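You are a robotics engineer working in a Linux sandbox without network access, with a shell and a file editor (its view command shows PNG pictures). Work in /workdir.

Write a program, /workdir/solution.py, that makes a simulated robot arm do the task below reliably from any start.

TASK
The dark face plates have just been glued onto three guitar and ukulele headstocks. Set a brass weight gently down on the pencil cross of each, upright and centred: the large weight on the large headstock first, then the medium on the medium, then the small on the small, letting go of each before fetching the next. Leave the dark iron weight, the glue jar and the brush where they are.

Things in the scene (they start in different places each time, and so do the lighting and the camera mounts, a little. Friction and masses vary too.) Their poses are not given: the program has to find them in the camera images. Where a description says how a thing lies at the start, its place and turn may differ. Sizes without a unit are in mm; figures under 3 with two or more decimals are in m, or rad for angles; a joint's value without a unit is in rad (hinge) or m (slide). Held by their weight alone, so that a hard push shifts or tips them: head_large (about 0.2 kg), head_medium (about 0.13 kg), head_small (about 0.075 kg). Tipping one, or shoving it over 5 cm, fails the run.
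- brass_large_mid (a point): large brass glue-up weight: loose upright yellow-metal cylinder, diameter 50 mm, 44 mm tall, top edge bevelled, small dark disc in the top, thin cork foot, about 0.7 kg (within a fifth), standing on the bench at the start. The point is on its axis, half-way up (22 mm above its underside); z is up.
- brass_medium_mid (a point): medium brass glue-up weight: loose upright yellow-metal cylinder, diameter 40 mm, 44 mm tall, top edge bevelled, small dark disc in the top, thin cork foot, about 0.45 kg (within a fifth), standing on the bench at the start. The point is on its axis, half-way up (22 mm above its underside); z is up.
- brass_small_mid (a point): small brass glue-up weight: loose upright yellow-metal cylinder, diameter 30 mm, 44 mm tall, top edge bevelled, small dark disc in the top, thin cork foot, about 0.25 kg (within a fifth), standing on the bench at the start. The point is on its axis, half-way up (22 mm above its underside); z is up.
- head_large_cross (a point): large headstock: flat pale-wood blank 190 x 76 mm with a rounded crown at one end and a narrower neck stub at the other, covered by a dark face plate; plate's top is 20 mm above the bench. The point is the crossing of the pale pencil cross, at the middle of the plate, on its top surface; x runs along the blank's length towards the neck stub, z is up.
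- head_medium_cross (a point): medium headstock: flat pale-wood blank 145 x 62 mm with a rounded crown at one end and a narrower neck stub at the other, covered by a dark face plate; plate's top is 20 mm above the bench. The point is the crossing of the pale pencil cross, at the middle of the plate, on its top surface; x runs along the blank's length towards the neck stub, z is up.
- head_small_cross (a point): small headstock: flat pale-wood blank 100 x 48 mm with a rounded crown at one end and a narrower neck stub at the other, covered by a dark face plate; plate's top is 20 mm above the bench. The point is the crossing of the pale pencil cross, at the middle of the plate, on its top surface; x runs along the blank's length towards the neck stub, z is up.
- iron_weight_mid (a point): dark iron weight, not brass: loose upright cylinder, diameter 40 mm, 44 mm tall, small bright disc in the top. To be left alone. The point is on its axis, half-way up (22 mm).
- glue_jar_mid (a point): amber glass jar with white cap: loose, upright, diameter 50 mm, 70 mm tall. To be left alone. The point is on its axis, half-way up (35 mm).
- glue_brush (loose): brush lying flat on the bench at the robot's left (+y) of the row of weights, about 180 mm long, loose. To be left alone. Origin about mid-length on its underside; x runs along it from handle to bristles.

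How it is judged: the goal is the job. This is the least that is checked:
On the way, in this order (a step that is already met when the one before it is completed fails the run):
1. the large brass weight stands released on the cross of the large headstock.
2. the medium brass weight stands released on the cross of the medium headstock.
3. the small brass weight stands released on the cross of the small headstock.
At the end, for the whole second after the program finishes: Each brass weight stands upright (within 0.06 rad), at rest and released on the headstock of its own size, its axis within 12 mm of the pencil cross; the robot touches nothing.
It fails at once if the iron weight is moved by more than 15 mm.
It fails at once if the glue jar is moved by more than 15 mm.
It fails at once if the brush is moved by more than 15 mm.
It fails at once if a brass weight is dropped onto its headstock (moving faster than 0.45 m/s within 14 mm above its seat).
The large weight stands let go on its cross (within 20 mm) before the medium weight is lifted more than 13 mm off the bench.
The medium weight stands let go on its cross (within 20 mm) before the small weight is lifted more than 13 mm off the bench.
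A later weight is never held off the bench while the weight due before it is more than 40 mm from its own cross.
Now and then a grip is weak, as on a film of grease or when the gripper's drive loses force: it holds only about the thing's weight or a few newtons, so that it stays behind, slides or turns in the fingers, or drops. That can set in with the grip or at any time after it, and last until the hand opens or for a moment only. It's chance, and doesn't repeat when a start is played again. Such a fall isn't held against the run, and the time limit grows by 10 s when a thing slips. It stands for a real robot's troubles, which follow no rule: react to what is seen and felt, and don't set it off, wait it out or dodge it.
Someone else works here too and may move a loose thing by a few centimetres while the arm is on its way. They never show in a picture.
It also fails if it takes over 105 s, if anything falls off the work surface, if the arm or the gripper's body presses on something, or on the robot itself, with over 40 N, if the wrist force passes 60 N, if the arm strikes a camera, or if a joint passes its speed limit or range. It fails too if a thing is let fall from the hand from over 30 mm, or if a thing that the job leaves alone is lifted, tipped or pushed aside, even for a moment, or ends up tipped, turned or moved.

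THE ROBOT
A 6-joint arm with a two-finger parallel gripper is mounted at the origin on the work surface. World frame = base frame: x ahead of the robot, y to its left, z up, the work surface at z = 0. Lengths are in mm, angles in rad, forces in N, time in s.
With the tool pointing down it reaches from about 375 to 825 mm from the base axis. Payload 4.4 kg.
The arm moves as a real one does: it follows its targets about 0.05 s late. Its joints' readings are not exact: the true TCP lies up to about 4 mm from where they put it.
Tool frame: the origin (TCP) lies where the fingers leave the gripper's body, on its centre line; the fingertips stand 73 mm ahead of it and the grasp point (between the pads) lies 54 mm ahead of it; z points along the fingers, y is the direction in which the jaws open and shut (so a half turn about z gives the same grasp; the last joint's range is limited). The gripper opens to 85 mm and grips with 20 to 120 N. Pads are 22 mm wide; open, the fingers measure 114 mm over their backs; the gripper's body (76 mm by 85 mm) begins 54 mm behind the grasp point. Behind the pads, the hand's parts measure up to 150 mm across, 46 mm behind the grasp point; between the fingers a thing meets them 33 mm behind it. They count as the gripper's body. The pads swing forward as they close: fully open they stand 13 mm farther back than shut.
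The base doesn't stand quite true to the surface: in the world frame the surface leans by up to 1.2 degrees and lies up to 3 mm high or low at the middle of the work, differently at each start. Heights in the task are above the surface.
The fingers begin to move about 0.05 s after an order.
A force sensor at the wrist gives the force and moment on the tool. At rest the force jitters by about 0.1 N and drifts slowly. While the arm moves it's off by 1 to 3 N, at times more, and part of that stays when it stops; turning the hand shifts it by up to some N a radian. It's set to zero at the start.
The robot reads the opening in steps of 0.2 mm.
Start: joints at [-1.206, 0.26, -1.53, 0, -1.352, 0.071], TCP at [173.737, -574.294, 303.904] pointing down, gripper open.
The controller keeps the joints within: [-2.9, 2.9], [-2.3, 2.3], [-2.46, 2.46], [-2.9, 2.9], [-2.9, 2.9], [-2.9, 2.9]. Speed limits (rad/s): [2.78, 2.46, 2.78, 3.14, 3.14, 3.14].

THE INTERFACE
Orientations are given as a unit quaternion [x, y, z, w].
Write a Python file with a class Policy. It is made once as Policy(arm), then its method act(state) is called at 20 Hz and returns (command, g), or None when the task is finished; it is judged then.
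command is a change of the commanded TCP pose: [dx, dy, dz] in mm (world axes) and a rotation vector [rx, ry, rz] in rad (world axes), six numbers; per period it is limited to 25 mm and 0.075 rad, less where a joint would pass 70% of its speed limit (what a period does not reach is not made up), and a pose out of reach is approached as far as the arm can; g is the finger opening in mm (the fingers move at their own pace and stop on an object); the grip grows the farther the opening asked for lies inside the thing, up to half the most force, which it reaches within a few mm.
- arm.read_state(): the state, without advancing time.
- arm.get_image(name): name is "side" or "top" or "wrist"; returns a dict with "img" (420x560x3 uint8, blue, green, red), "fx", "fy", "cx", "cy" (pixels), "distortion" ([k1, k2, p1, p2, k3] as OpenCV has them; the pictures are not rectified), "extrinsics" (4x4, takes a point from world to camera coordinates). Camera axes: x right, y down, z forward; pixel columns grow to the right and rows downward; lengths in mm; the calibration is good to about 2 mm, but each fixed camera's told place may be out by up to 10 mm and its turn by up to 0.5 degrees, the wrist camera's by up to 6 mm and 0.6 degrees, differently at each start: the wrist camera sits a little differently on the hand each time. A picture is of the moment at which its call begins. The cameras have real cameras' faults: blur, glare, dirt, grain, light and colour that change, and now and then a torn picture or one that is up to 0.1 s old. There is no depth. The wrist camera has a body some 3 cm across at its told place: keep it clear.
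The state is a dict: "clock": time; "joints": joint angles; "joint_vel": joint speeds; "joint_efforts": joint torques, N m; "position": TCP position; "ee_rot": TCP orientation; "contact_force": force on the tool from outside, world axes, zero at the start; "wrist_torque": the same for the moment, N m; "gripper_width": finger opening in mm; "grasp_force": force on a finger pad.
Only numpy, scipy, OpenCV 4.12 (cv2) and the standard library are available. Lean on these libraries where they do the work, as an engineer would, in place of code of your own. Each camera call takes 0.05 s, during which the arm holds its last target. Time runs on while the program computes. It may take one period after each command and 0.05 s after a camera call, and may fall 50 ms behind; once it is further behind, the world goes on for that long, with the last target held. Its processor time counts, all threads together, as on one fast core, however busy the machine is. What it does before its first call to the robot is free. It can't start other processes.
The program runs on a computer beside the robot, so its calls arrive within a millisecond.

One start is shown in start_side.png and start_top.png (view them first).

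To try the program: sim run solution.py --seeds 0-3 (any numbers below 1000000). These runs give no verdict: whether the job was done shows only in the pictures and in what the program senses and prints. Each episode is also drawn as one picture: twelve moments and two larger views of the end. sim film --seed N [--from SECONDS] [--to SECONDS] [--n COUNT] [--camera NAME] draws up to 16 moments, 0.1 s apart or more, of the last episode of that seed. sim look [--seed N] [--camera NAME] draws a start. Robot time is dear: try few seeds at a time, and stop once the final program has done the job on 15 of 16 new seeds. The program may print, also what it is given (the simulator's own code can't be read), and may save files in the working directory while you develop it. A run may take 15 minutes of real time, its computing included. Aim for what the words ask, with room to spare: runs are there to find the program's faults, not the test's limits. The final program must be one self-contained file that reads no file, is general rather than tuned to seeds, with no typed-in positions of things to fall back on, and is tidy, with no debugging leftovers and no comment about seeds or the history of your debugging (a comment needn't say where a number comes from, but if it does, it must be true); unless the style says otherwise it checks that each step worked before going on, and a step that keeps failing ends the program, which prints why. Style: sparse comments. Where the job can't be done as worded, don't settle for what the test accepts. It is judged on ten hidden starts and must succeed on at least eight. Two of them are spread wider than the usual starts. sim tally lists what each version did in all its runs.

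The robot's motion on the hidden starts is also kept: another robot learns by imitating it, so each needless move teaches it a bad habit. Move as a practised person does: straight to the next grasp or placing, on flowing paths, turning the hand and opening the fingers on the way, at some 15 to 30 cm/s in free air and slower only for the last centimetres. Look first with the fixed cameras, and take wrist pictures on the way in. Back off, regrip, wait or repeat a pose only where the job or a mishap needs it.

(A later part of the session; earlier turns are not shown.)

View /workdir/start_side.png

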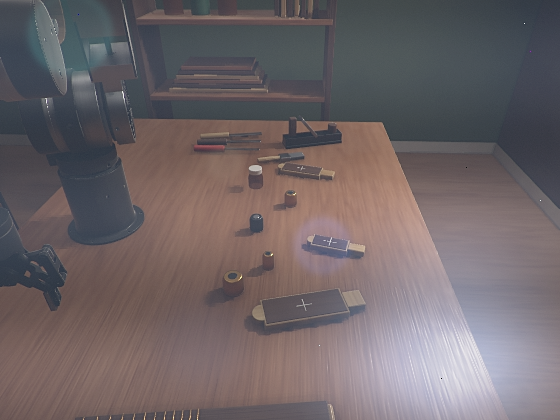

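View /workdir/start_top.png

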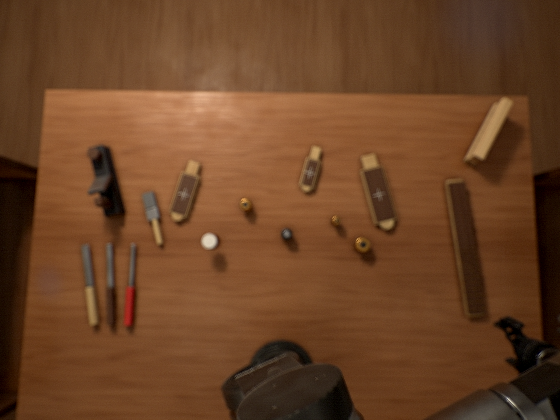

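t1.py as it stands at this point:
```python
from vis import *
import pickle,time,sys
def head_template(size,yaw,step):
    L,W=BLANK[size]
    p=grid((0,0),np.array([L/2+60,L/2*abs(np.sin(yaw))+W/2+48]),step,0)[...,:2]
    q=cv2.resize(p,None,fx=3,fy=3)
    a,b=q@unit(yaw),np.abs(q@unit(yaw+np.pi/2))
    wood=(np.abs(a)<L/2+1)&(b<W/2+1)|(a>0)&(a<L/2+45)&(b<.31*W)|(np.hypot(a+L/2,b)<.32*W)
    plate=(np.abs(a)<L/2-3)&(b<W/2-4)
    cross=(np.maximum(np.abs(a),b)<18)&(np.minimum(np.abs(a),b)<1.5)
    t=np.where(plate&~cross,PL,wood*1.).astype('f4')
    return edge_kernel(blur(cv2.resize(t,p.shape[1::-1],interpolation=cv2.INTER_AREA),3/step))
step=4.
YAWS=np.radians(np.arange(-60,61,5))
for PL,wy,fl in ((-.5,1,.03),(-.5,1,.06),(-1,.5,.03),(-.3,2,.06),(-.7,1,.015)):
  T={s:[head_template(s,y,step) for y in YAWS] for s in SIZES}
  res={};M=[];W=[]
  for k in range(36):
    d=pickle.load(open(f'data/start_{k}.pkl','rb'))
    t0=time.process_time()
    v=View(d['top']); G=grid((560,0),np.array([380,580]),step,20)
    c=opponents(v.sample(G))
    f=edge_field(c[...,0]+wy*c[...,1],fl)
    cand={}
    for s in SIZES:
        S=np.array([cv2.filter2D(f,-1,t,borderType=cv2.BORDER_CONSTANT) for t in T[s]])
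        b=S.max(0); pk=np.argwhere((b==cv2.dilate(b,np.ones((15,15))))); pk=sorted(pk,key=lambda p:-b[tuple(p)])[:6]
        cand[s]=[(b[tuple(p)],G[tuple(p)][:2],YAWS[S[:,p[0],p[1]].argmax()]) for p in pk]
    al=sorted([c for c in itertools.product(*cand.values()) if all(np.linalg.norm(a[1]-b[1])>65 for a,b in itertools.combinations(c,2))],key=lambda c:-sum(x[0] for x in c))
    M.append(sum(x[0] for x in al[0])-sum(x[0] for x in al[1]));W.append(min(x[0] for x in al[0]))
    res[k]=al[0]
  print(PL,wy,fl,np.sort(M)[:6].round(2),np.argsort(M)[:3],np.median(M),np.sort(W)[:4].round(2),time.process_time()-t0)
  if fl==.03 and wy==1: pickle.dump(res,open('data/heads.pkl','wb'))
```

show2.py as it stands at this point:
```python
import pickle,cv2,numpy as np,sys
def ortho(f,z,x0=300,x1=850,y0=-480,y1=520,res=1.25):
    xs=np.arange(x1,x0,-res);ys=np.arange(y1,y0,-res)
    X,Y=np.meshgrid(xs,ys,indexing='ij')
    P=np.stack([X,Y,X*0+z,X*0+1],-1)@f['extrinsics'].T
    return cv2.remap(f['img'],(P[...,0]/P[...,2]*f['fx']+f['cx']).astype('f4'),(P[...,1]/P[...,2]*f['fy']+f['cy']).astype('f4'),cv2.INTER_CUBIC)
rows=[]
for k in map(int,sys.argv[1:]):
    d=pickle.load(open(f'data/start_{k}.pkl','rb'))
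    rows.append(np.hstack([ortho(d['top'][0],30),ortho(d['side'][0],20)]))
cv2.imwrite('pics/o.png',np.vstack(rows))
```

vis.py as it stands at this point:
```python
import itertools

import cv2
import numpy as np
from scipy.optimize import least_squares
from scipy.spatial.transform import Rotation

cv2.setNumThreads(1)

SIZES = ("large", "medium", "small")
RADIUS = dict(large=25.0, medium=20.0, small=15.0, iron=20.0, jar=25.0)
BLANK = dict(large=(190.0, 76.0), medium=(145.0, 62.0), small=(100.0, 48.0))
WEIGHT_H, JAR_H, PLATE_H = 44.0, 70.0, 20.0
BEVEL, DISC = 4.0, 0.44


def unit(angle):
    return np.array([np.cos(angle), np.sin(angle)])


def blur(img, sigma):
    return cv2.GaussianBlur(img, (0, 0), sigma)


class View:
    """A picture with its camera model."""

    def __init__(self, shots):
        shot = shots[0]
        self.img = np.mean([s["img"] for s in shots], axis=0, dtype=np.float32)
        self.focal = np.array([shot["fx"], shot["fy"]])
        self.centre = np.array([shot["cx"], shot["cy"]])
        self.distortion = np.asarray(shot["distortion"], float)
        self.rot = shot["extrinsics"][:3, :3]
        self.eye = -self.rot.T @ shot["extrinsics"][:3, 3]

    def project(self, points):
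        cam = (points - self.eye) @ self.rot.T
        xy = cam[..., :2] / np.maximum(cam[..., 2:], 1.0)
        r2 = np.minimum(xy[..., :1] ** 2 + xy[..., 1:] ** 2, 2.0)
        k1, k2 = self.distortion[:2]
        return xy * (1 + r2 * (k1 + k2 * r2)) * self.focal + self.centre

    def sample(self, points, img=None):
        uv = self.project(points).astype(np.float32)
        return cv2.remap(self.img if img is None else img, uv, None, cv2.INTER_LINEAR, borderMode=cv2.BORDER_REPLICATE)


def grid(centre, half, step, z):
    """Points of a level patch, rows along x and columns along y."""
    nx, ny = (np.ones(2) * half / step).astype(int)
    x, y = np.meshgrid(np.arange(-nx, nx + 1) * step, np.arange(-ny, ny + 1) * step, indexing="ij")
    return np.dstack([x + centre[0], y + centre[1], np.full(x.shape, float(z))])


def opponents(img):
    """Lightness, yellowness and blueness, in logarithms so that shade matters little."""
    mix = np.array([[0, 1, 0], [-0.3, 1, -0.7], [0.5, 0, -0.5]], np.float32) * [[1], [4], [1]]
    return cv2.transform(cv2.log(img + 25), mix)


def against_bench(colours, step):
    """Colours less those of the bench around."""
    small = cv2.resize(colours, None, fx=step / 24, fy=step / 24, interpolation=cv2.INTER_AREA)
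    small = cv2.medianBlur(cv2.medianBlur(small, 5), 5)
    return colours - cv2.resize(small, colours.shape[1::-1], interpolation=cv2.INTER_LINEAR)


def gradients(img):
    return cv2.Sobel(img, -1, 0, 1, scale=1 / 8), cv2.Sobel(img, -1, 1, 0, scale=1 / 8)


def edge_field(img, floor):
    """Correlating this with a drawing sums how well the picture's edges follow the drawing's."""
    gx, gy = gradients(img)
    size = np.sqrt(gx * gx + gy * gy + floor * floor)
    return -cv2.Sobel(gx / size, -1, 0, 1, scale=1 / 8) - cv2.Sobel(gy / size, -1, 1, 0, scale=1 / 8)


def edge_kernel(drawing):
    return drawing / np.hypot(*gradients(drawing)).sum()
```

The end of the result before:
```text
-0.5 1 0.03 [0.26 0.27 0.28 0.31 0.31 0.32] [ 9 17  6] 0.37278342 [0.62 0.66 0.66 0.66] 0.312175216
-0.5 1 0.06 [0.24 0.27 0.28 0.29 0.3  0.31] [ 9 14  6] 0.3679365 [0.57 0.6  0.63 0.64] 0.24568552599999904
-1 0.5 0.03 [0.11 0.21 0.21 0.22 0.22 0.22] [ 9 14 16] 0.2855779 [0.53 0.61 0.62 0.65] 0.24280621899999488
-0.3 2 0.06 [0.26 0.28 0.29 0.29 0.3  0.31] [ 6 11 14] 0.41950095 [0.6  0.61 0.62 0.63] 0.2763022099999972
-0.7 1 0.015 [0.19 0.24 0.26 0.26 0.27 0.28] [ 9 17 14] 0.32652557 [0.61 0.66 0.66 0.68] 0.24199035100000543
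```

```bash
cd /workdir; cat > t2.py <<'E'
from vis import *
import pickle,time,sys
H=pickle.load(open('data/heads.pkl','rb'))
step=2.5
def rings(radii,values,step,soft):
    p=grid((0,0),radii[-1]+3*soft+2*step,step,0)
    r=np.hypot(p[...,0],p[...,1])
    t=sum((a-b)*np.clip((x-r)/step+.5,0,1) for x,a,b in zip(radii,values,values[1:]+[0]))
    return blur(t.astype('f4'),soft/step)
rows=[];lab={}
for k in range(36):
    d=pickle.load(open(f'data/start_{k}.pkl','rb'))
    v=View(d['top']); G=grid((520,0),np.array([320,560]),step,44)
    im=v.sample(G)
    c=against_bench(opponents(blur(im,.8)),step)
    free=np.ones(G.shape[:2],bool)
    for s,(_,p,y) in zip(SIZES,H[k]):
        L,W=BLANK[s]; q=v.eye[:2]+(p-v.eye[:2])*(v.eye[2]-44)/(v.eye[2]-20)
        a,b=(G[...,:2]-q)@unit(y),(G[...,:2]-q)@unit(y+np.pi/2)
        free&=~((abs(a)<L/2+8)&(abs(b)<W/2+8)|(a>-L/2-.32*W-8)&(a<L/2+53)&(abs(b)<.32*W+8))
    f=edge_field(c[...,1],.06)
    S=np.array([cv2.filter2D(f,-1,edge_kernel(rings([r],[1],step,2.5))) for r in (23,18,13)])
    b=S.max(0)*free
    pk=np.argwhere((b==cv2.dilate(b,np.ones((17,17))))); pk=sorted(pk,key=lambda p:-b[tuple(p)])[:8]
    row=[]
    imp=cv2.copyMakeBorder(im,20,20,20,20,cv2.BORDER_REPLICATE)
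    for p in pk:
        o=cv2.resize(imp[p[0]:p[0]+41,p[1]:p[1]+41],(100,100),interpolation=cv2.INTER_CUBIC).clip(0,255).astype('u1')
        cv2.putText(o,' '.join('%d'%(100*x) for x in S[:,p[0],p[1]]),(2,12),0,.45,(255,255,0),1)
        row.append(o)
    cv2.putText(row[0],str(k),(2,95),0,.5,(0,255,0),1)
    rows.append(np.hstack(row))
    lab[k]=[G[tuple(p)] for p in pk]
pickle.dump(lab,open('data/cands.pkl','wb'))
cv2.imwrite('pics/o.png',np.hstack([np.vstack(rows[:18]),np.vstack(rows[18:])]))
E
python3 t2.py
```

View /workdir/pics/o.png

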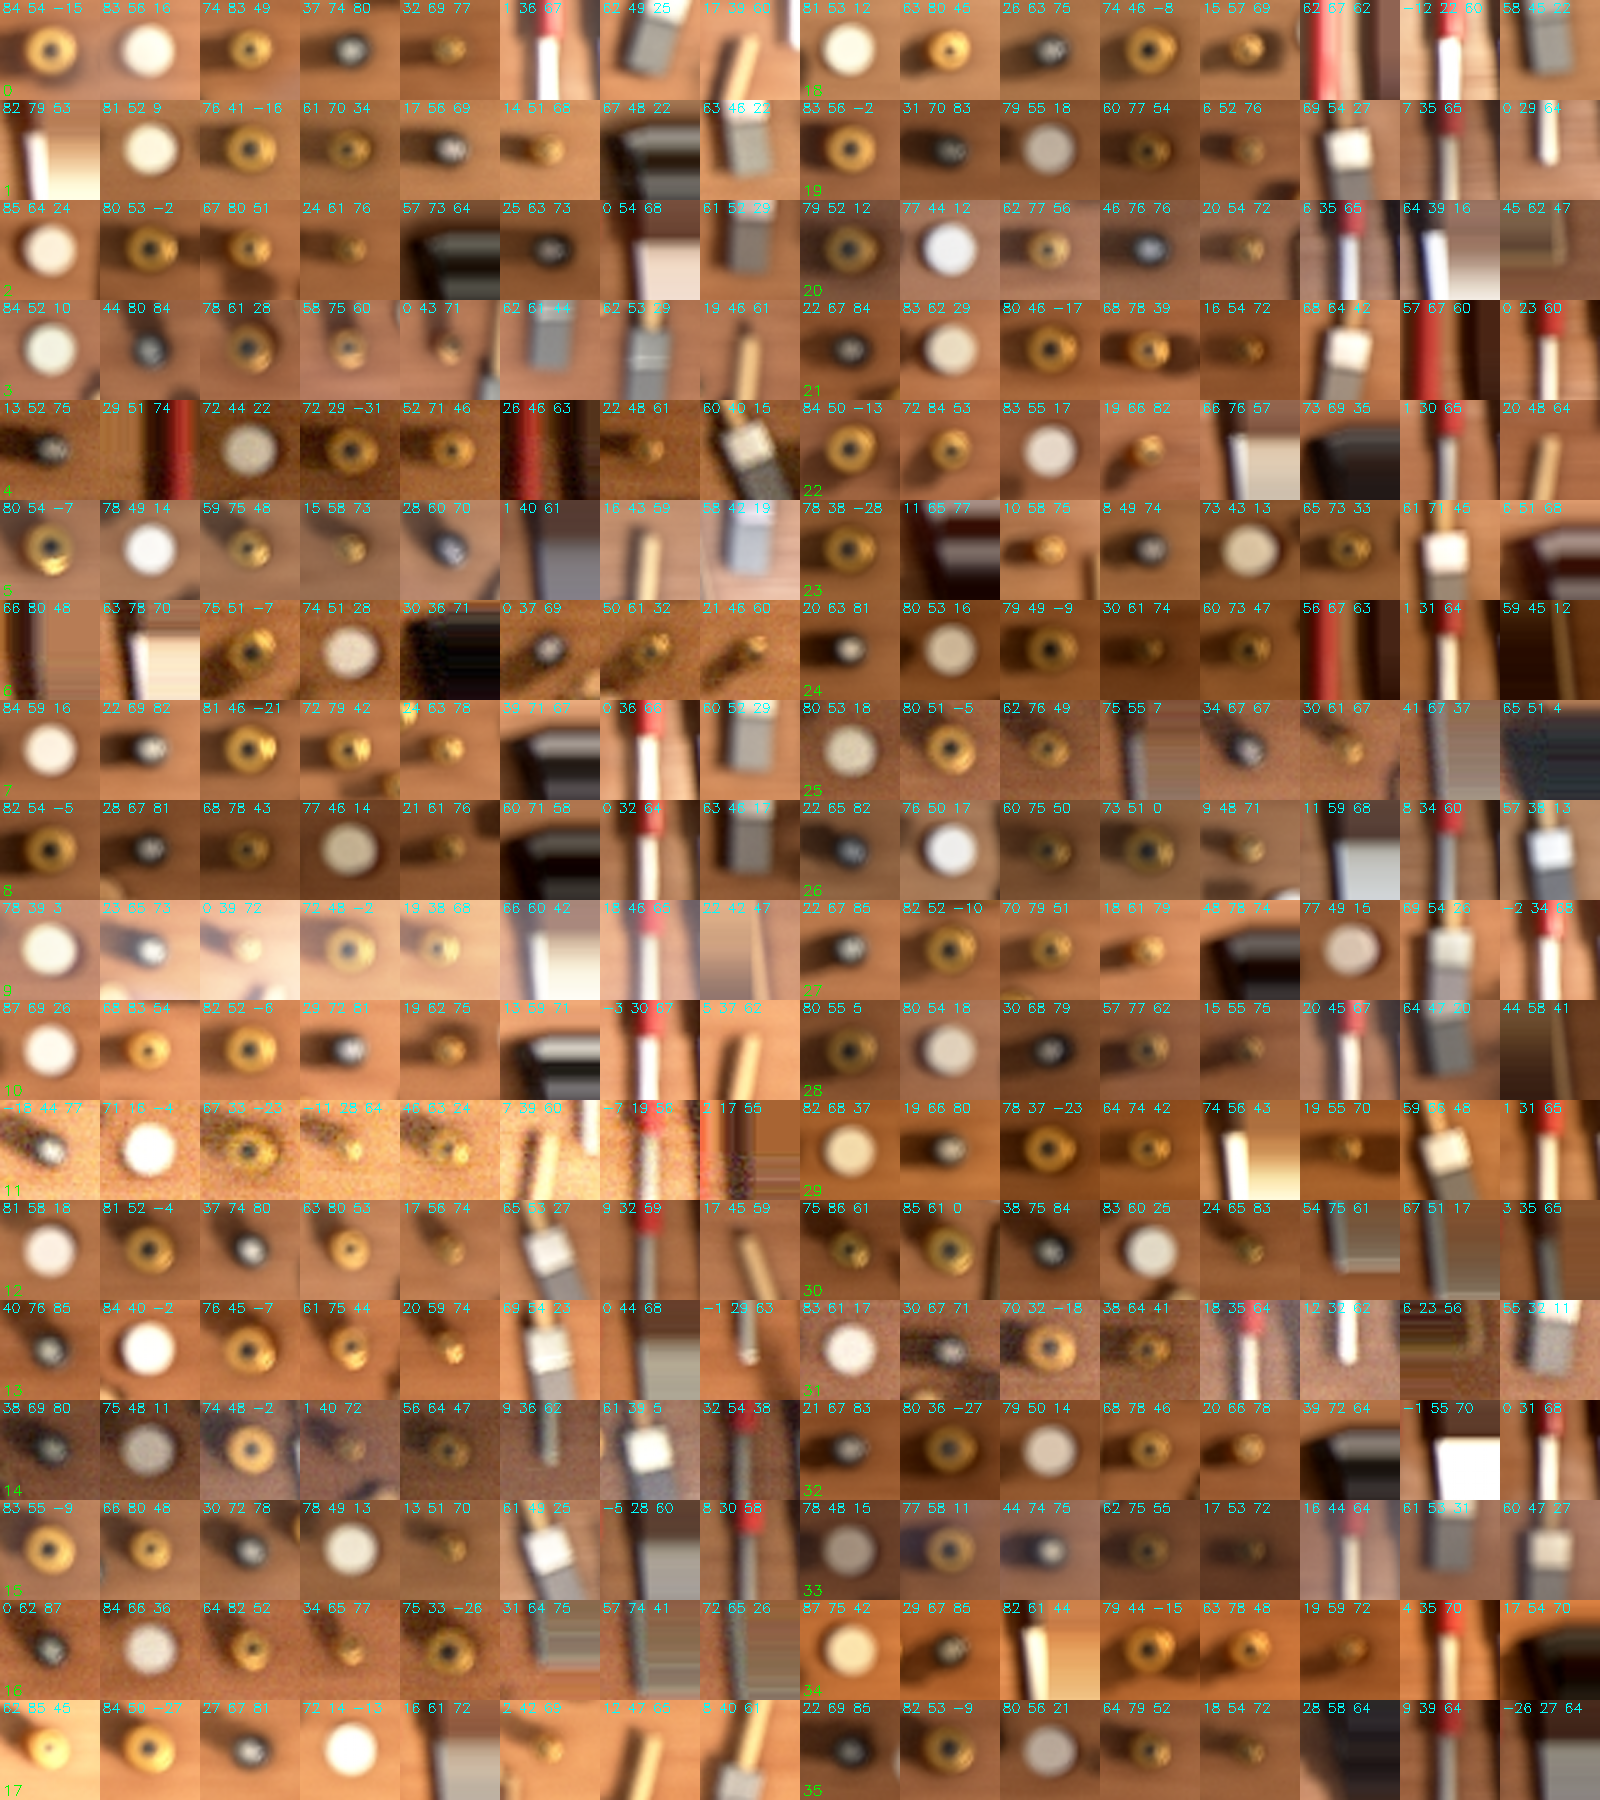

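```bash
cd /workdir; cat >> vis.py <<'E'


def rings(radii, values, half, step, soft):
    """Drawing of concentric rings, innermost first."""
    r = np.linalg.norm(grid((0, 0), half, step, 0), axis=2)
    inside = [np.clip((edge - r) / step + 0.5, 0, 1) for edge in radii]
    drawing = sum(np.multiply.outer(b - a, v) for a, b, v in zip([0] + inside, inside, values))
    return blur(drawing.astype(np.float32), soft / step)
E
cat > t3.py <<'E'
from vis import *
import pickle,time,sys
np.set_printoptions(precision=2,suppress=True,linewidth=200)
C=pickle.load(open('data/cands.pkl','rb'))
L={0:'LJMIS',2:'JLMS-I',3:'JILMS',5:'LJMSI',7:'JILMS',8:'LIMJS',10:'JMLIS',12:'JLIMS',13:'IJLMS',14:'IJLSM',15:'LMIJS',16:'IJMSL',18:'JMILS',19:'LIJMS',20:'LJMIS',21:'IJLMS',26:'IJMLS',28:'LJIMS',9:'JISLM',11:'IJLSM',33:'JLIMS'}
P={}
for k,l in L.items():
    v=View(pickle.load(open(f'data/start_{k}.pkl','rb'))['top'])
    for ch,p in zip(l,C[k]):
        G=grid(p,100,2.5,44); c=against_bench(opponents(v.sample(G)),2.5); r=np.round(np.linalg.norm(G-p,axis=2)/2.5)
        P.setdefault(ch,[]).append([c[r==i].mean(0) for i in range(15)])
print(np.arange(15)*2.5)
for ch in 'LMSIJ': print(ch);print(np.mean(P[ch],0).T);print(np.std(P[ch],0).T)
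E
python3 t3.py
```

```text
[ 0.   2.5  5.   7.5 10.  12.5 15.  17.5 20.  22.5 25.  27.5 30.  32.5 35. ]
L
[[-0.45 -0.37 -0.23 -0.07  0.08  0.18  0.2   0.18  0.12  0.02 -0.09 -0.18 -0.21 -0.19 -0.16]
 [ 0.39  0.38  0.36  0.38  0.43  0.47  0.49  0.47  0.41  0.3   0.16  0.04 -0.03 -0.04 -0.03]
 [ 0.24  0.2   0.13  0.06  0.01 -0.03 -0.05 -0.06 -0.07 -0.06 -0.05 -0.04 -0.02 -0.01  0.  ]]
[[0.15 0.13 0.12 0.12 0.11 0.11 0.1  0.1  0.09 0.07 0.05 0.03 0.03 0.04 0.03]
 [0.1  0.08 0.07 0.07 0.07 0.08 0.08 0.09 0.08 0.08 0.06 0.05 0.03 0.03 0.02]
 [0.03 0.03 0.03 0.03 0.03 0.03 0.03 0.03 0.03 0.03 0.03 0.03 0.03 0.02 0.02]]
M
[[-0.22 -0.11  0.03  0.12  0.15  0.14  0.1   0.03 -0.06 -0.16 -0.18 -0.17 -0.15 -0.12 -0.11]
 [ 0.36  0.39  0.43  0.46  0.47  0.44  0.38  0.29  0.18  0.05 -0.02 -0.03 -0.03 -0.02 -0.02]
 [ 0.09  0.07  0.05  0.02 -0.01 -0.04 -0.05 -0.05 -0.05 -0.04 -0.03 -0.01 -0.01 -0.   -0.  ]]
[[0.14 0.11 0.1  0.09 0.09 0.09 0.08 0.07 0.06 0.06 0.07 0.06 0.06 0.06 0.05]
 [0.1  0.09 0.08 0.06 0.08 0.1  0.09 0.08 0.05 0.03 0.03 0.02 0.02 0.02 0.02]
 [0.05 0.04 0.03 0.03 0.03 0.03 0.03 0.03 0.03 0.03 0.03 0.02 0.01 0.01 0.01]]
S
[[ 0.15  0.13  0.1   0.07  0.02 -0.03 -0.1  -0.16 -0.17 -0.15 -0.13 -0.11 -0.09 -0.08 -0.06]
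 [ 0.44  0.43  0.41  0.38  0.31  0.21  0.12  0.03 -0.01 -0.03 -0.02 -0.02 -0.02 -0.01 -0.01]
 [ 0.03  0.02  0.01 -0.   -0.02 -0.03 -0.03 -0.03 -0.02 -0.01 -0.    0.    0.    0.    0.  ]]
[[0.1  0.1  0.08 0.07 0.06 0.05 0.06 0.07 0.07 0.07 0.06 0.05 0.04 0.03 0.02]
 [0.05 0.05 0.06 0.07 0.06 0.06 0.05 0.04 0.03 0.02 0.01 0.01 0.01 0.01 0.01]
 [0.03 0.03 0.03 0.03 0.03 0.03 0.03 0.03 0.02 0.02 0.02 0.01 0.01 0.01 0.01]]
I
[[ 0.38  0.33  0.26  0.16 -0.   -0.18 -0.32 -0.36 -0.32 -0.26 -0.2  -0.16 -0.13 -0.11 -0.09]
 [ 0.55  0.54  0.54  0.53  0.49  0.39  0.24  0.1   0.03 -0.01 -0.01 -0.01 -0.01 -0.01 -0.01]
 [ 0.29  0.29  0.29  0.29  0.28  0.25  0.19  0.12  0.07  0.03  0.01  0.   -0.   -0.   -0.  ]]
[[0.1  0.1  0.1  0.09 0.09 0.07 0.07 0.06 0.05 0.04 0.04 0.03 0.03 0.03 0.03]
 [0.1  0.1  0.1  0.1  0.1  0.09 0.08 0.07 0.06 0.06 0.03 0.02 0.02 0.01 0.01]
 [0.05 0.05 0.05 0.05 0.05 0.04 0.03 0.02 0.02 0.02 0.01 0.01 0.01 0.01 0.01]]
J
[[ 0.61  0.61  0.61  0.61  0.61  0.61  0.6   0.57  0.51  0.39  0.23  0.07 -0.07 -0.1  -0.08]
 [ 0.57  0.57  0.57  0.57  0.57  0.57  0.57  0.55  0.51  0.42  0.28  0.14  0.01 -0.03 -0.03]
 [ 0.28  0.28  0.28  0.28  0.28  0.28  0.28  0.27  0.25  0.22  0.17  0.11  0.04  0.   -0.01]]
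[[0.09 0.09 0.09 0.09 0.09 0.09 0.09 0.08 0.08 0.07 0.07 0.06 0.04 0.04 0.03]
 [0.07 0.07 0.07 0.07 0.07 0.07 0.07 0.07 0.07 0.07 0.05 0.04 0.03 0.03 0.03]
 [0.05 0.05 0.05 0.05 0.05 0.05 0.05 0.05 0.04 0.04 0.03 0.02 0.01 0.01 0.01]]
```

```bash
cd /workdir; cat > vis.py <<'E'
"""Sets three brass weights on the pencil crosses of three headstocks. Units: mm, rad, N, s."""
import itertools
from dataclasses import dataclass, field
from functools import lru_cache

import cv2
import numpy as np
from scipy.interpolate import BSpline
from scipy.optimize import least_squares, linear_sum_assignment
from scipy.spatial.transform import Rotation

cv2.setNumThreads(1)

SIZES = ("large", "medium", "small")
RADIUS = dict(large=25.0, medium=20.0, small=15.0, iron=20.0, jar=25.0)
BLANK = dict(large=(190.0, 76.0), medium=(145.0, 62.0), small=(100.0, 48.0))
WEIGHT_H, JAR_H, PLATE_H = 44.0, 70.0, 20.0
DISC = 0.44  # radius of the dark disc over that of the weight
RIM = 3.0  # pale wood around a face plate
GRASP_POINT, FINGERTIP = 54.0, 73.0
UP = np.array([0.0, 0.0, 1.0])


def unit(angle):
    return np.stack([np.cos(angle), np.sin(angle), np.zeros_like(angle)], axis=-1)


def turn(yaw):
    return Rotation.from_rotvec(UP * yaw).as_matrix()


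def circle(radius, count=32):
    return radius * unit(np.linspace(0, 2 * np.pi, count, endpoint=False))


def flat(vectors):
    return np.linalg.norm(np.asarray(vectors)[..., :2], axis=-1)


@dataclass
class Thing:
    """A cylinder or a headstock; pos is the middle of its top face."""
    name: str
    pos: np.ndarray
    yaw: float = 0.0
    sightings: list = field(default_factory=list)


# ---------------------------------------------------------------- pictures

class View:
    """A picture, or the mean of several from one place, with its camera model."""

    def __init__(self, shots):
        shot = shots[0]
        self.img = np.mean([s["img"] for s in shots], axis=0, dtype=np.float32)
        self.focal = np.array([shot["fx"], shot["fy"]])
        self.centre = np.array([shot["cx"], shot["cy"]])
        self.radial = shot["distortion"][:2]
        self.rot = shot["extrinsics"][:3, :3]
        self.eye = -self.rot.T @ shot["extrinsics"][:3, 3]
        self.clear = np.ones(self.img.shape[:2], np.uint8)

    def project(self, points):
        cam = (points - self.eye) @ self.rot.T
        xy = cam[..., :2] / np.maximum(cam[..., 2:], 1.0)
        r2 = np.minimum(xy[..., :1] ** 2 + xy[..., 1:] ** 2, 2.0)
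        uv = xy * (1 + r2 * (self.radial[0] + self.radial[1] * r2)) * self.focal + self.centre
        return uv.astype(np.float32)

    def sample(self, points):
        """Colours at a 2-D array of points, and which of the points are in plain view."""
        uv = self.project(points)
        colours = cv2.remap(self.img, uv, None, cv2.INTER_LINEAR, borderMode=cv2.BORDER_REPLICATE)
        return colours, cv2.remap(self.clear, uv, None, cv2.INTER_NEAREST)

    def hide(self, points):
        hull = cv2.convexHull(self.project(points).clip(-3000, 3000).astype(np.int32))
        cv2.fillConvexPoly(self.clear, hull, 0)

    def at_height(self, point, z):
        return self.eye + (point - self.eye) * (z - self.eye[2]) / (point[2] - self.eye[2])


def grid(half, step):
    """Level patch about the origin, rows along x and columns along y."""
    nx, ny = (np.ones(2) * half / step).astype(int)
    return np.stack(np.mgrid[-nx:nx + 1, -ny:ny + 1, 0:1], axis=-1)[:, :, 0] * float(step)


def blur(img, sigma):
    return cv2.GaussianBlur(img, (0, 0), sigma)


def opponents(img):
    """Lightness, yellowness and blueness, in logarithms so that shade matters little."""
    return cv2.transform(cv2.log(img + 25), np.array([[0, 1, 0], [-1.2, 4, -2.8], [0.5, 0, -0.5]]))


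def against_bench(colours, step):
    coarse = cv2.resize(colours, None, fx=step / 24, fy=step / 24, interpolation=cv2.INTER_AREA)
    coarse = cv2.medianBlur(cv2.medianBlur(coarse, 5), 5)
    return colours - cv2.resize(coarse, colours.shape[1::-1])


def gradients(img):
    return cv2.Sobel(img, -1, 0, 1, scale=1 / 8), cv2.Sobel(img, -1, 1, 0, scale=1 / 8)


def edge_field(img, floor, clear=1):
    """Correlated with an edge_kernel, gives how well the picture's edges follow the drawing's (-1 to 1)."""
    gx, gy = gradients(img)
    gain = clear / np.sqrt(gx * gx + gy * gy + floor * floor)
    return -gradients(gx * gain)[0] - gradients(gy * gain)[1]


def edge_kernel(drawing):
    return drawing / np.hypot(*gradients(drawing)).sum()


def correlate(img, kernel):
    return cv2.filter2D(img, -1, kernel, borderType=cv2.BORDER_CONSTANT)


def peaks(score, spacing, count):
    found = np.argwhere(score == cv2.dilate(score, np.ones((spacing, spacing), np.uint8)))
    return [tuple(p) for p in found[np.argsort(-score[tuple(found.T)])[:count]]]


@lru_cache(None)
def rings(radii, values, half, step, soft):
    """Drawing of concentric rings, innermost first."""
    r = flat(grid(half, step))
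    inside = [np.clip((edge - r) / step + 0.5, 0, 1) for edge in radii]
    drawing = sum(np.multiply.outer(b - a, v) for a, b, v in zip([0] + inside, inside, values))
    return blur(drawing.astype(np.float32), soft / step)


def on_headstock(size, local, margin=0.0):
    length, width = BLANK[size]
    a, b = local[..., 0], np.abs(local[..., 1])
    blank = (np.abs(a) < length / 2 + margin) & (b < width / 2 + margin)
    neck = (a > 0) & (a < length / 2 + 45 + margin) & (b < 0.31 * width + margin)
    return blank | neck | (np.hypot(a + length / 2, b) < 0.32 * width + margin)


@lru_cache(None)
def headstock_kernel(size, degrees, step):
    length, width = BLANK[size]
    yaw = np.radians(degrees)
    points = grid(np.array([length / 2 + 60, (length / 2 + 45) * abs(np.sin(yaw)) + width / 2 + 12]), step)
    local = cv2.resize(points, None, fx=3, fy=3) @ turn(yaw)
    a, b = np.abs(local[..., 0]), np.abs(local[..., 1])
    cross = (np.maximum(a, b) < 18) & (np.minimum(a, b) < 1.5)
    plate = (a < length / 2 - RIM) & (b < width / 2 - RIM - step / 4) & ~cross
    drawing = np.where(plate, -0.4, on_headstock(size, local, step / 4)).astype(np.float32)
    return edge_kernel(blur(cv2.resize(drawing, points.shape[1::-1], interpolation=cv2.INTER_AREA), 0.75))


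# ---------------------------------------------------------------- survey from above

WORK_MIDDLE, WORK_HALF = np.array([540.0, 0.0, 0.0]), np.array([380.0, 600.0])
SURVEY_TURNS = range(-60, 61, 5)


def within_reach(points):
    return (flat(points) > 330) & (flat(points) < 870)


def survey_headstocks(view, step=4.0):
    points = WORK_MIDDLE + PLATE_H * UP + grid(WORK_HALF, step)
    colours = opponents(view.sample(points)[0])
    edges = edge_field(colours[..., 0] + 1.5 * colours[..., 1], 0.05)
    options = []
    for size in SIZES:
        scores = np.array([correlate(edges, headstock_kernel(size, a, step)) for a in SURVEY_TURNS])
        best = scores.max(axis=0) * within_reach(points)
        options.append([(best[p], Thing(size, points[p], np.radians(SURVEY_TURNS[scores[:, p[0], p[1]].argmax()])))
                        for p in peaks(best, 15, 6)])
    apart = (trio for trio in itertools.product(*options)
             if all(flat(a[1].pos - b[1].pos) > 50 for a, b in itertools.combinations(trio, 2)))
    trio = max(apart, key=lambda t: sum(score for score, _ in t))
    return {head.name: head for score, head in trio if score > 0.35}


def top_appearance(name):
    """Radius of the yellowness edge, and ring radii with their colours against the bench."""
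    r, shade = RADIUS[name], (-0.2, 0.0, 0.0)
    if name == "jar":
        return r - 1, (r - 1, r + 7), ((0.6, 0.57, 0.28), shade)
    if name == "iron":
        return r - 5, (9, r - 4, r + 6), ((0.4, 0.55, 0.3), (-0.4, 0.5, 0.3), shade)
    return r - 2, (r / 2 - 4, r - 2, r + 8), ((-0.55, 0.35, 0.3), (0.25, 0.55, -0.07), shade)


def survey_cylinders(view, heads, step=2.5):
    """The weights and the jar, and points of whatever else lies on the bench."""
    points = WORK_MIDDLE + WEIGHT_H * UP + grid(WORK_HALF, step)
    colours = against_bench(opponents(blur(view.sample(points)[0], 0.8)), step)
    free = within_reach(points)
    for head in heads.values():
        free &= ~on_headstock(head.name, (points - view.at_height(head.pos, WEIGHT_H)) @ turn(head.yaw), 8)
    edges = edge_field(colours[..., 1].copy(), 0.06)
    fits = np.array([correlate(edges, edge_kernel(rings((top_appearance(n)[0],), (1,), 40, step, 2.5)))
                     for n in RADIUS])
    spots = peaks(fits.max(axis=0) * free, 15, 25)
    window = rings((38,), (1,), 40, step, 1.0)[..., None] * np.float32([0.5, 1, 2])
    scores = np.zeros((len(RADIUS), len(spots)))
    for (i, name), (j, (row, col)) in itertools.product(enumerate(RADIUS), enumerate(spots)):
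        model = rings(*top_appearance(name)[1:], 40, step, 4.0) * window
        seen = cv2.getRectSubPix(colours, window.shape[:2], (int(col), int(row))) * window
        scores[i, j] = fits[i, row, col] + (model * seen).sum() / (np.linalg.norm(model) * np.linalg.norm(seen) + 1e-6)
    things = {}
    for name, i, j in zip(RADIUS, *linear_sum_assignment(-scores)):
        things[name] = Thing(name, view.at_height(points[spots[j]], JAR_H if name == "jar" else WEIGHT_H))
        free &= flat(points - points[spots[j]]) > RADIUS[name] + 10
    clutter = points[::2, ::2][(free & (blur(colours[..., 1], 1.5) > 0.2))[::2, ::2]]
    survey_cylinders.dbg = scores
    return things, np.array([view.at_height(p, 15.0) for p in clutter]).reshape(-1, 3)


# ---------------------------------------------------------------- close views from the wrist

def pad_outline():
    """Tool-frame points on the open pads' silhouette, with a step from each towards the bench behind."""
    edges = []
    for side in (-1, 1):
        edges += [((x, side * 42.7, 59.5), (0, -side, 0)) for x in np.linspace(-5, 5, 8)]
        edges += [((11, side * y, 56.0), (1, 0, 0)) for y in np.linspace(44.5, 48.5, 8)]
    edges += [((-11, 42.7, z), (-0.6, -0.8, 0)) for z in np.linspace(30, 52, 8)]
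    return np.array(edges).transpose(1, 0, 2)


def mount_error(view, position, rot):
    """Where the wrist camera really sits less where it is told to, in the tool frame."""
    points, outward = pad_outline()
    best = np.zeros(3)
    for span, step, gap in ((7, 1.0, 0.8), (1, 0.25, 0.4)):
        shifts = best + np.array(list(itertools.product(np.arange(-span, span + step / 2, step), repeat=3)))
        light, dark = (np.log(view.sample(position + (points + s * outward - shifts[:, None]) @ rot.T)[0][..., 2] + 25)
                       for s in (gap, -gap))
        best = shifts[np.tanh(2 * (light - dark)).mean(axis=1).argmax()]
    return best


def hide_hand(view, position, rot, opening):
    gap = opening / 2
    for side in (-1, 1):
        pad = [(x, side * y, z) for x in (-13, 13) for y in (gap - 1, gap + 16) for z in (25, 75 - 13 * (gap / 42.5) ** 2)]
        links = [(x, side * y, z) for x in (-22, 22) for y, z in ((8, 0), (75, 0), (gap + 34, 25), (gap - 2, 36), (gap + 16, 40))]
        view.hide(position + np.array(pad) @ rot.T)
        view.hide(position + np.array(links) @ rot.T)
    view.clear[375:] = 0


def fit_outline(view, points, normals, pos, yaw, turns):
    """Fits a level dark-to-bright outline; gives its place, its turn and which points found their edge."""
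    offsets = np.arange(-3.5, 3.6, 0.25)
    start = np.r_[pos, yaw]
    pose = start
    for _ in range(2):
        spin = turn(pose[3])
        placed, across = pose[:3] + points @ spin.T, normals @ spin.T
        colours, clear = view.sample(placed[:, None] + offsets[:, None] * across[:, None])
        slope = np.gradient(blur(colours @ np.float32([-0.7, 1, 0.7]), 1.2), axis=1)
        peak = slope[:, 1:-1].argmax(axis=1) + 1
        before, top, after = (slope[np.arange(len(peak)), peak + k] for k in (-1, 0, 1))
        shift = offsets[peak] + 0.125 * (after - before) / np.maximum(2 * top - before - after, 1e-3)
        visible = clear.all(axis=1)
        good = visible & (top > 1.0) & (top >= before) & (top >= after)
        if good.sum() < 12:
            return None
        edge = (placed + shift[:, None] * across)[good]

        def misfit(p):
            rays = edge - view.eye
            level = view.eye + rays * ((p[2] - view.eye[2]) / rays[:, 2:])
            return (((level - p[:3]) @ turn(p[3]) - points[good]) * normals[good]).sum(axis=1)

        hold = np.array([0.005, 0.005, 0.02, 1.0 if turns else 100.0])
        pose = least_squares(lambda p: np.r_[misfit(p), hold * (p - start)], pose, loss="soft_l1", f_scale=0.3,
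                             x_scale=[1, 1, 5, 0.02], max_nfev=8).x
    matched = np.zeros(len(points), bool)
    matched[good] = np.abs(misfit(pose)) < 0.7
    return pose[:3], pose[3], matched, visible


def find_weight(view, size, near, span):
    """Middle of the top face of an upright weight within span of near, or None."""
    r = RADIUS[size]
    step = 1.0 if span < 90 else 1.5
    points = near + grid(span + r + 6, step)
    colours, clear = view.sample(points)
    colours = opponents(blur(colours, 1.0))
    ring = edge_field(colours[..., 0] - 1.5 * colours[..., 2], 0.03, clear)
    rim = edge_field(colours[..., 1] + 0.3 * colours[..., 0], 0.03, clear)
    score = (correlate(ring, edge_kernel(rings((DISC * r,), (-1,), r, step, 1.0)))
             + correlate(rim, edge_kernel(rings((r - 3,), (1,), r + 6, step, 1.5)))) / 2
    score *= flat(points - near) < span
    for spot in peaks(score, 21, 3):
        fit = score[spot] > 0.35 and fit_outline(view, circle(DISC * r, 40), circle(1, 40), points[spot], 0.0, False)
        find_weight.dbg = (round(float(score[spot]), 2), fit and fit[2].mean())
        if fit and fit[2].mean() > 0.7 and abs(fit[0][2] - near[2]) < 0.1 * (view.eye[2] - near[2]):
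            return fit[0]
    return None


@lru_cache(None)
def plate_outline(size):
    """Edges of the face plate and of the pencil cross."""
    half = np.array([*BLANK[size], 0]) / 2 - RIM
    edges = []
    for (along, across), side in itertools.product(((0, 1), (1, 0)), (-1, 1)):
        a, n = np.eye(3)[along], np.eye(3)[across] * side
        edges += [(t * a + half[across] * n, n) for t in np.arange(4 - half[along], half[along] - 3, 3.0)]
        edges += [(t * a + 1.5 * n, -n) for t in np.r_[-16:-5:2, 6:17:2]]
    return np.array(edges).transpose(1, 0, 2)


def find_headstock(view, head, span, step=2.0):
    """Place of the cross and turn of a headstock within span of where it was, or None."""
    length, width = BLANK[head.name]
    local = grid(np.array([length / 2 + 50, width / 2 + 15]) + span, step)
    points = head.pos + local @ turn(head.yaw).T
    colours, clear = view.sample(points)
    colours = opponents(colours)
    edges = edge_field(colours[..., 0] + colours[..., 1], 0.04, clear)
    turns = range(-15, 16, 3)
    scores = np.array([correlate(edges, headstock_kernel(head.name, a, step)) for a in turns]) * (flat(local) < span)
    k, row, col = np.unravel_index(scores.argmax(), scores.shape)
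    outline, normals = plate_outline(head.name)
    fit = fit_outline(view, outline, normals, points[row, col], head.yaw + np.radians(turns[k]), True)
    find_headstock.dbg = (round(float(scores.max()), 2),)
    if not fit:
        return None
    pos, yaw, matched, visible = fit
    lengthwise, sides = (matched & (normals[:, 0] != 0)).sum(), [(matched & (normals[:, 1] == s)).sum() for s in (-1, 1)]
    find_headstock.dbg += (round(matched.sum() / visible.sum(), 2), lengthwise, sides)
    if scores.max() > 0.15 and matched.sum() > 0.6 * visible.sum() and min(lengthwise, *sides) >= 8:
        return pos, yaw
    return None
E
cat > t4.py <<'E'
from vis import *
import pickle,time,sys
np.set_printoptions(precision=2,suppress=True,linewidth=200)
ims=[];M=[]
for k in range(36):
    d=pickle.load(open(f'data/start_{k}.pkl','rb'))
    t0=time.process_time()
    v=View(d['top']); H=survey_headstocks(v); t1=time.process_time(); T,cl=survey_cylinders(v,H); t2=time.process_time()
    S=survey_cylinders.dbg; r,c=linear_sum_assignment(-S); mg=[]
    for i,j in zip(r,c):
        S2=S.copy();S2[i,j]=-9;a,b=linear_sum_assignment(-S2);mg.append(S[r,c].sum()-S2[a,b].sum())
    st=d['st'];R=Rotation.from_quat(st['ee_rot']).as_matrix()
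    m=[mount_error(View([f]),st['position'],R) for f in d['wrist'][:2]];M.append(m[0])
    print(k,S[r,c],np.array(mg),len(cl),m,np.array([t1-t0,t2-t1,(time.process_time()-t2)/2]))
    im=v.img.astype('u1')
    for p in v.project(cl): im[int(p[1]),int(p[0])]=(255,0,255)
    for t in list(T.values())+list(H.values()):
        cv2.putText(im,t.name[0].upper(),tuple(map(int,v.project(t.pos)+[5,-3])),0,.45,(0,255,0),1)
    ims.append(im[100:310,90:470])
print(np.mean(M,0),np.std(M,0))
cv2.imwrite('pics/o.png',np.vstack([np.hstack(ims[i:i+4]) for i in range(0,36,4)]))
E
python3 t4.py
```

View /workdir/pics/o.png

```text
0 [1.73 1.75 1.63 1.79 1.83] [0.54 0.54 0.48 0.61 0.35] 579 [array([ 3.25, -1.5 ,  2.  ]), array([ 3.25, -1.5 ,  2.  ])] [0.34 0.1  0.04]
1 [1.69 1.59 1.27 1.57 1.82] [0.55 0.6  0.14 0.41 0.36] 602 [array([-0.5 ,  0.25,  3.25]), array([-0.25,  0.  ,  2.75])] [0.27 0.1  0.04]
2 [1.73 1.55 1.58 1.7  1.84] [0.56 0.47 0.51 0.39 0.44] 511 [array([-1.25,  0.25, -4.25]), array([-1.25,  0.25, -4.25])] [0.26 0.1  0.03]
3 [1.65 1.63 1.29 1.83 1.85] [0.44 0.4  0.08 0.4  0.39] 732 [array([2.25, 4.25, 1.5 ]), array([2.25, 4.25, 1.75])] [0.27 0.1  0.04]
4 [1.51 1.45 1.2  1.53 1.7 ] [0.48 0.49 0.22 0.28 0.24] 677 [array([ 4.75, -0.75, -0.75]), array([ 5.  , -1.  , -1.25])] [0.3  0.1  0.03]
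5 [1.68 1.64 1.54 1.6  1.79] [0.54 0.6  0.37 0.47 0.35] 623 [array([-3.75, -1.25, -2.25]), array([-3.75, -1.25, -2.  ])] [0.27 0.1  0.03]
6 [1.59 1.41 1.13 1.47 1.7 ] [0.48 0.48 0.18 0.27 0.67] 466 [array([ 0.25, -1.75,  4.5 ]), array([ 0.25, -1.75,  4.5 ])] [0.27 0.1  0.03]
7 [1.73 1.65 1.57 1.66 1.84] [0.59 0.59 0.43 0.52 0.4 ] 804 [array([0., 2., 2.]), array([0., 2., 2.])] [0.26 0.1  0.04]
8 [1.68 1.71 1.53 1.75 1.77] [0.53 0.53 0.5  0.5  0.34] 654 [array([2.  , 2.25, 1.  ]), array([2.  , 2.25, 1.25])] [0.26 0.1  0.03]
9 [1.49 1.06 1.46 1.57 1.78] [0.52 0.14 0.14 0.37 0.52] 191 [array([ 4.75, -1.25, -0.75]), array([ 4.75, -1.25, -0.75])] [0.26 0.1  0.04]
10 [1.76 1.68 1.54 1.69 1.87] [0.65 0.61 0.42 0.43 0.43] 663 [array([ 3.25,  4.25, -2.  ]), array([ 3.25,  4.25, -2.  ])] [0.28 0.1  0.03]
11 [1.48 1.33 1.14 1.34 1.73] [0.59 0.58 0.16 0.16 0.9 ] 238 [array([ 0.25, -2.25,  2.  ]), array([ 0.25, -2.25,  2.  ])] [0.27 0.1  0.04]
12 [1.76 1.65 1.54 1.76 1.81] [0.57 0.61 0.35 0.52 0.26] 603 [array([-1.  ,  5.75,  4.5 ]), array([-1.  ,  5.75,  4.5 ])] [0.26 0.1  0.03]
13 [1.61 1.55 1.44 1.81 1.84] [0.39 0.53 0.27 0.54 0.27] 548 [array([-1.75,  0.75,  4.  ]), array([-1.75,  0.75,  4.25])] [0.26 0.1  0.03]
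14 [1.54 1.51 1.34 1.7  1.74] [0.28 0.46 0.16 0.3  0.22] 639 [array([ 0.75, -2.75,  3.  ]), array([ 0.5 , -2.75,  3.  ])] [0.26 0.1  0.03]
15 [1.74 1.67 1.49 1.73 1.78] [0.58 0.61 0.33 0.55 0.29] 545 [array([ 2.5 , -1.25,  1.5 ]), array([ 2.5 , -1.25,  1.5 ])] [0.33 0.14 0.05]
16 [1.65 1.69 1.58 1.76 1.83] [0.4  0.61 0.38 0.5  0.32] 799 [array([3.25, 1.25, 3.75]), array([3.25, 1.25, 3.75])] [0.28 0.11 0.04]
17 [1.69 1.43 1.4  1.77 1.76] [0.66 0.46 0.22 0.61 0.37] 525 [array([ 4.  , -0.75,  4.  ]), array([ 4.  , -0.75,  4.25])] [0.3  0.11 0.04]
18 [1.64 1.56 1.36 1.69 1.82] [0.61 0.64 0.29 0.41 0.43] 548 [array([-3.  ,  1.25,  4.25]), array([-3.25,  1.5 ,  5.  ])] [0.26 0.1  0.04]
19 [1.72 1.66 1.47 1.76 1.79] [0.44 0.61 0.38 0.58 0.21] 494 [array([ 2.25,  3.25, -0.25]), array([2.  , 3.25, 0.  ])] [0.28 0.11 0.04]
20 [1.69 1.64 1.55 1.77 1.78] [0.56 0.56 0.44 0.62 0.38] 913 [array([-0.5 ,  0.  ,  2.75]), array([-0.5 ,  0.  ,  2.75])] [0.29 0.11 0.04]
21 [1.73 1.52 1.51 1.79 1.81] [0.52 0.43 0.43 0.62 0.25] 528 [array([-2.  ,  0.25,  2.5 ]), array([-2.  ,  0.25,  2.5 ])] [0.3  0.11 0.04]
22 [1.78 1.75 1.48 1.39 1.84] [0.64 0.64 0.27 0.06 0.37] 717 [array([ 2.25, -0.75, -2.  ]), array([ 2.25, -0.75, -2.  ])] [0.27 0.1  0.04]
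23 [1.71 1.58 1.24 1.59 1.73] [0.59 0.41 0.21 0.32 0.29] 649 [array([ 1.25, -0.25,  6.  ]), array([ 1.25, -0.25,  6.  ])] [0.32 0.1  0.04]
24 [1.66 1.55 1.51 1.62 1.78] [0.6  0.58 0.5  0.4  0.4 ] 744 [array([-4.5 ,  5.  , -1.25]), array([-4.5,  5. , -1.5])] [0.27 0.12 0.04]
25 [1.73 1.66 1.47 1.59 1.81] [0.62 0.51 0.47 0.37 0.46] 598 [array([2.5 , 4.  , 1.25]), array([2.5 , 4.  , 1.25])] [0.27 0.11 0.03]
26 [1.61 1.61 1.39 1.73 1.75] [0.53 0.53 0.35 0.53 0.32] 604 [array([5.25, 1.25, 1.  ]), array([5.25, 1.25, 1.  ])] [0.25 0.1  0.04]
27 [1.78 1.7  1.45 1.75 1.76] [0.57 0.58 0.34 0.46 0.21] 781 [array([-0.25, -3.25, -1.5 ]), array([-0.25, -3.25, -1.5 ])] [0.27 0.1  0.04]
28 [1.74 1.59 1.39 1.75 1.79] [0.55 0.57 0.29 0.47 0.32] 927 [array([-2.  ,  2.75, -2.75]), array([-2.  ,  2.75, -2.75])] [0.26 0.1  0.03]
29 [1.71 1.64 1.32 1.67 1.8 ] [0.65 0.57 0.33 0.44 0.39] 582 [array([ 3.  , -0.25,  3.25]), array([ 3.  , -0.25,  3.  ])] [0.26 0.1  0.03]
30 [1.75 1.76 1.66 1.8  1.82] [0.51 0.51 0.51 0.53 0.37] 848 [array([ 3.25,  0.25, -2.  ]), array([ 3.25,  0.  , -2.  ])] [0.27 0.1  0.04]
31 [1.53 1.43 1.1  1.61 1.83] [0.44 0.34 0.01 0.3  0.44] 867 [array([-3.  , -3.75,  1.75]), array([-2.75, -3.75,  2.  ])] [0.25 0.09 0.03]
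32 [1.7  1.62 1.37 1.72 1.78] [0.63 0.61 0.3  0.47 0.33] 606 [array([-5.25,  0.25,  0.  ]), array([-5.25,  0.25, -0.25])] [0.25 0.09 0.03]
33 [1.62 1.63 1.5  1.62 1.78] [0.37 0.46 0.36 0.36 0.34] 574 [array([0.  , 1.  , 2.75]), array([-0.25,  1.25,  3.25])] [0.25 0.1  0.04]
34 [1.7  1.54 1.47 1.76 1.86] [0.66 0.58 0.35 0.48 0.46] 760 [array([3.5 , 2.75, 1.5 ]), array([3.5 , 2.75, 1.5 ])] [0.25 0.1  0.04]
35 [1.72 1.64 1.55 1.77 1.79] [0.57 0.63 0.47 0.55 0.32] 738 [array([ 3.5 , -0.75, -3.25]), array([ 3.5 , -0.75, -3.25])] [0.25 0.1  0.03]
[0.81 0.57 1.14] [2.73 2.29 2.52]
```

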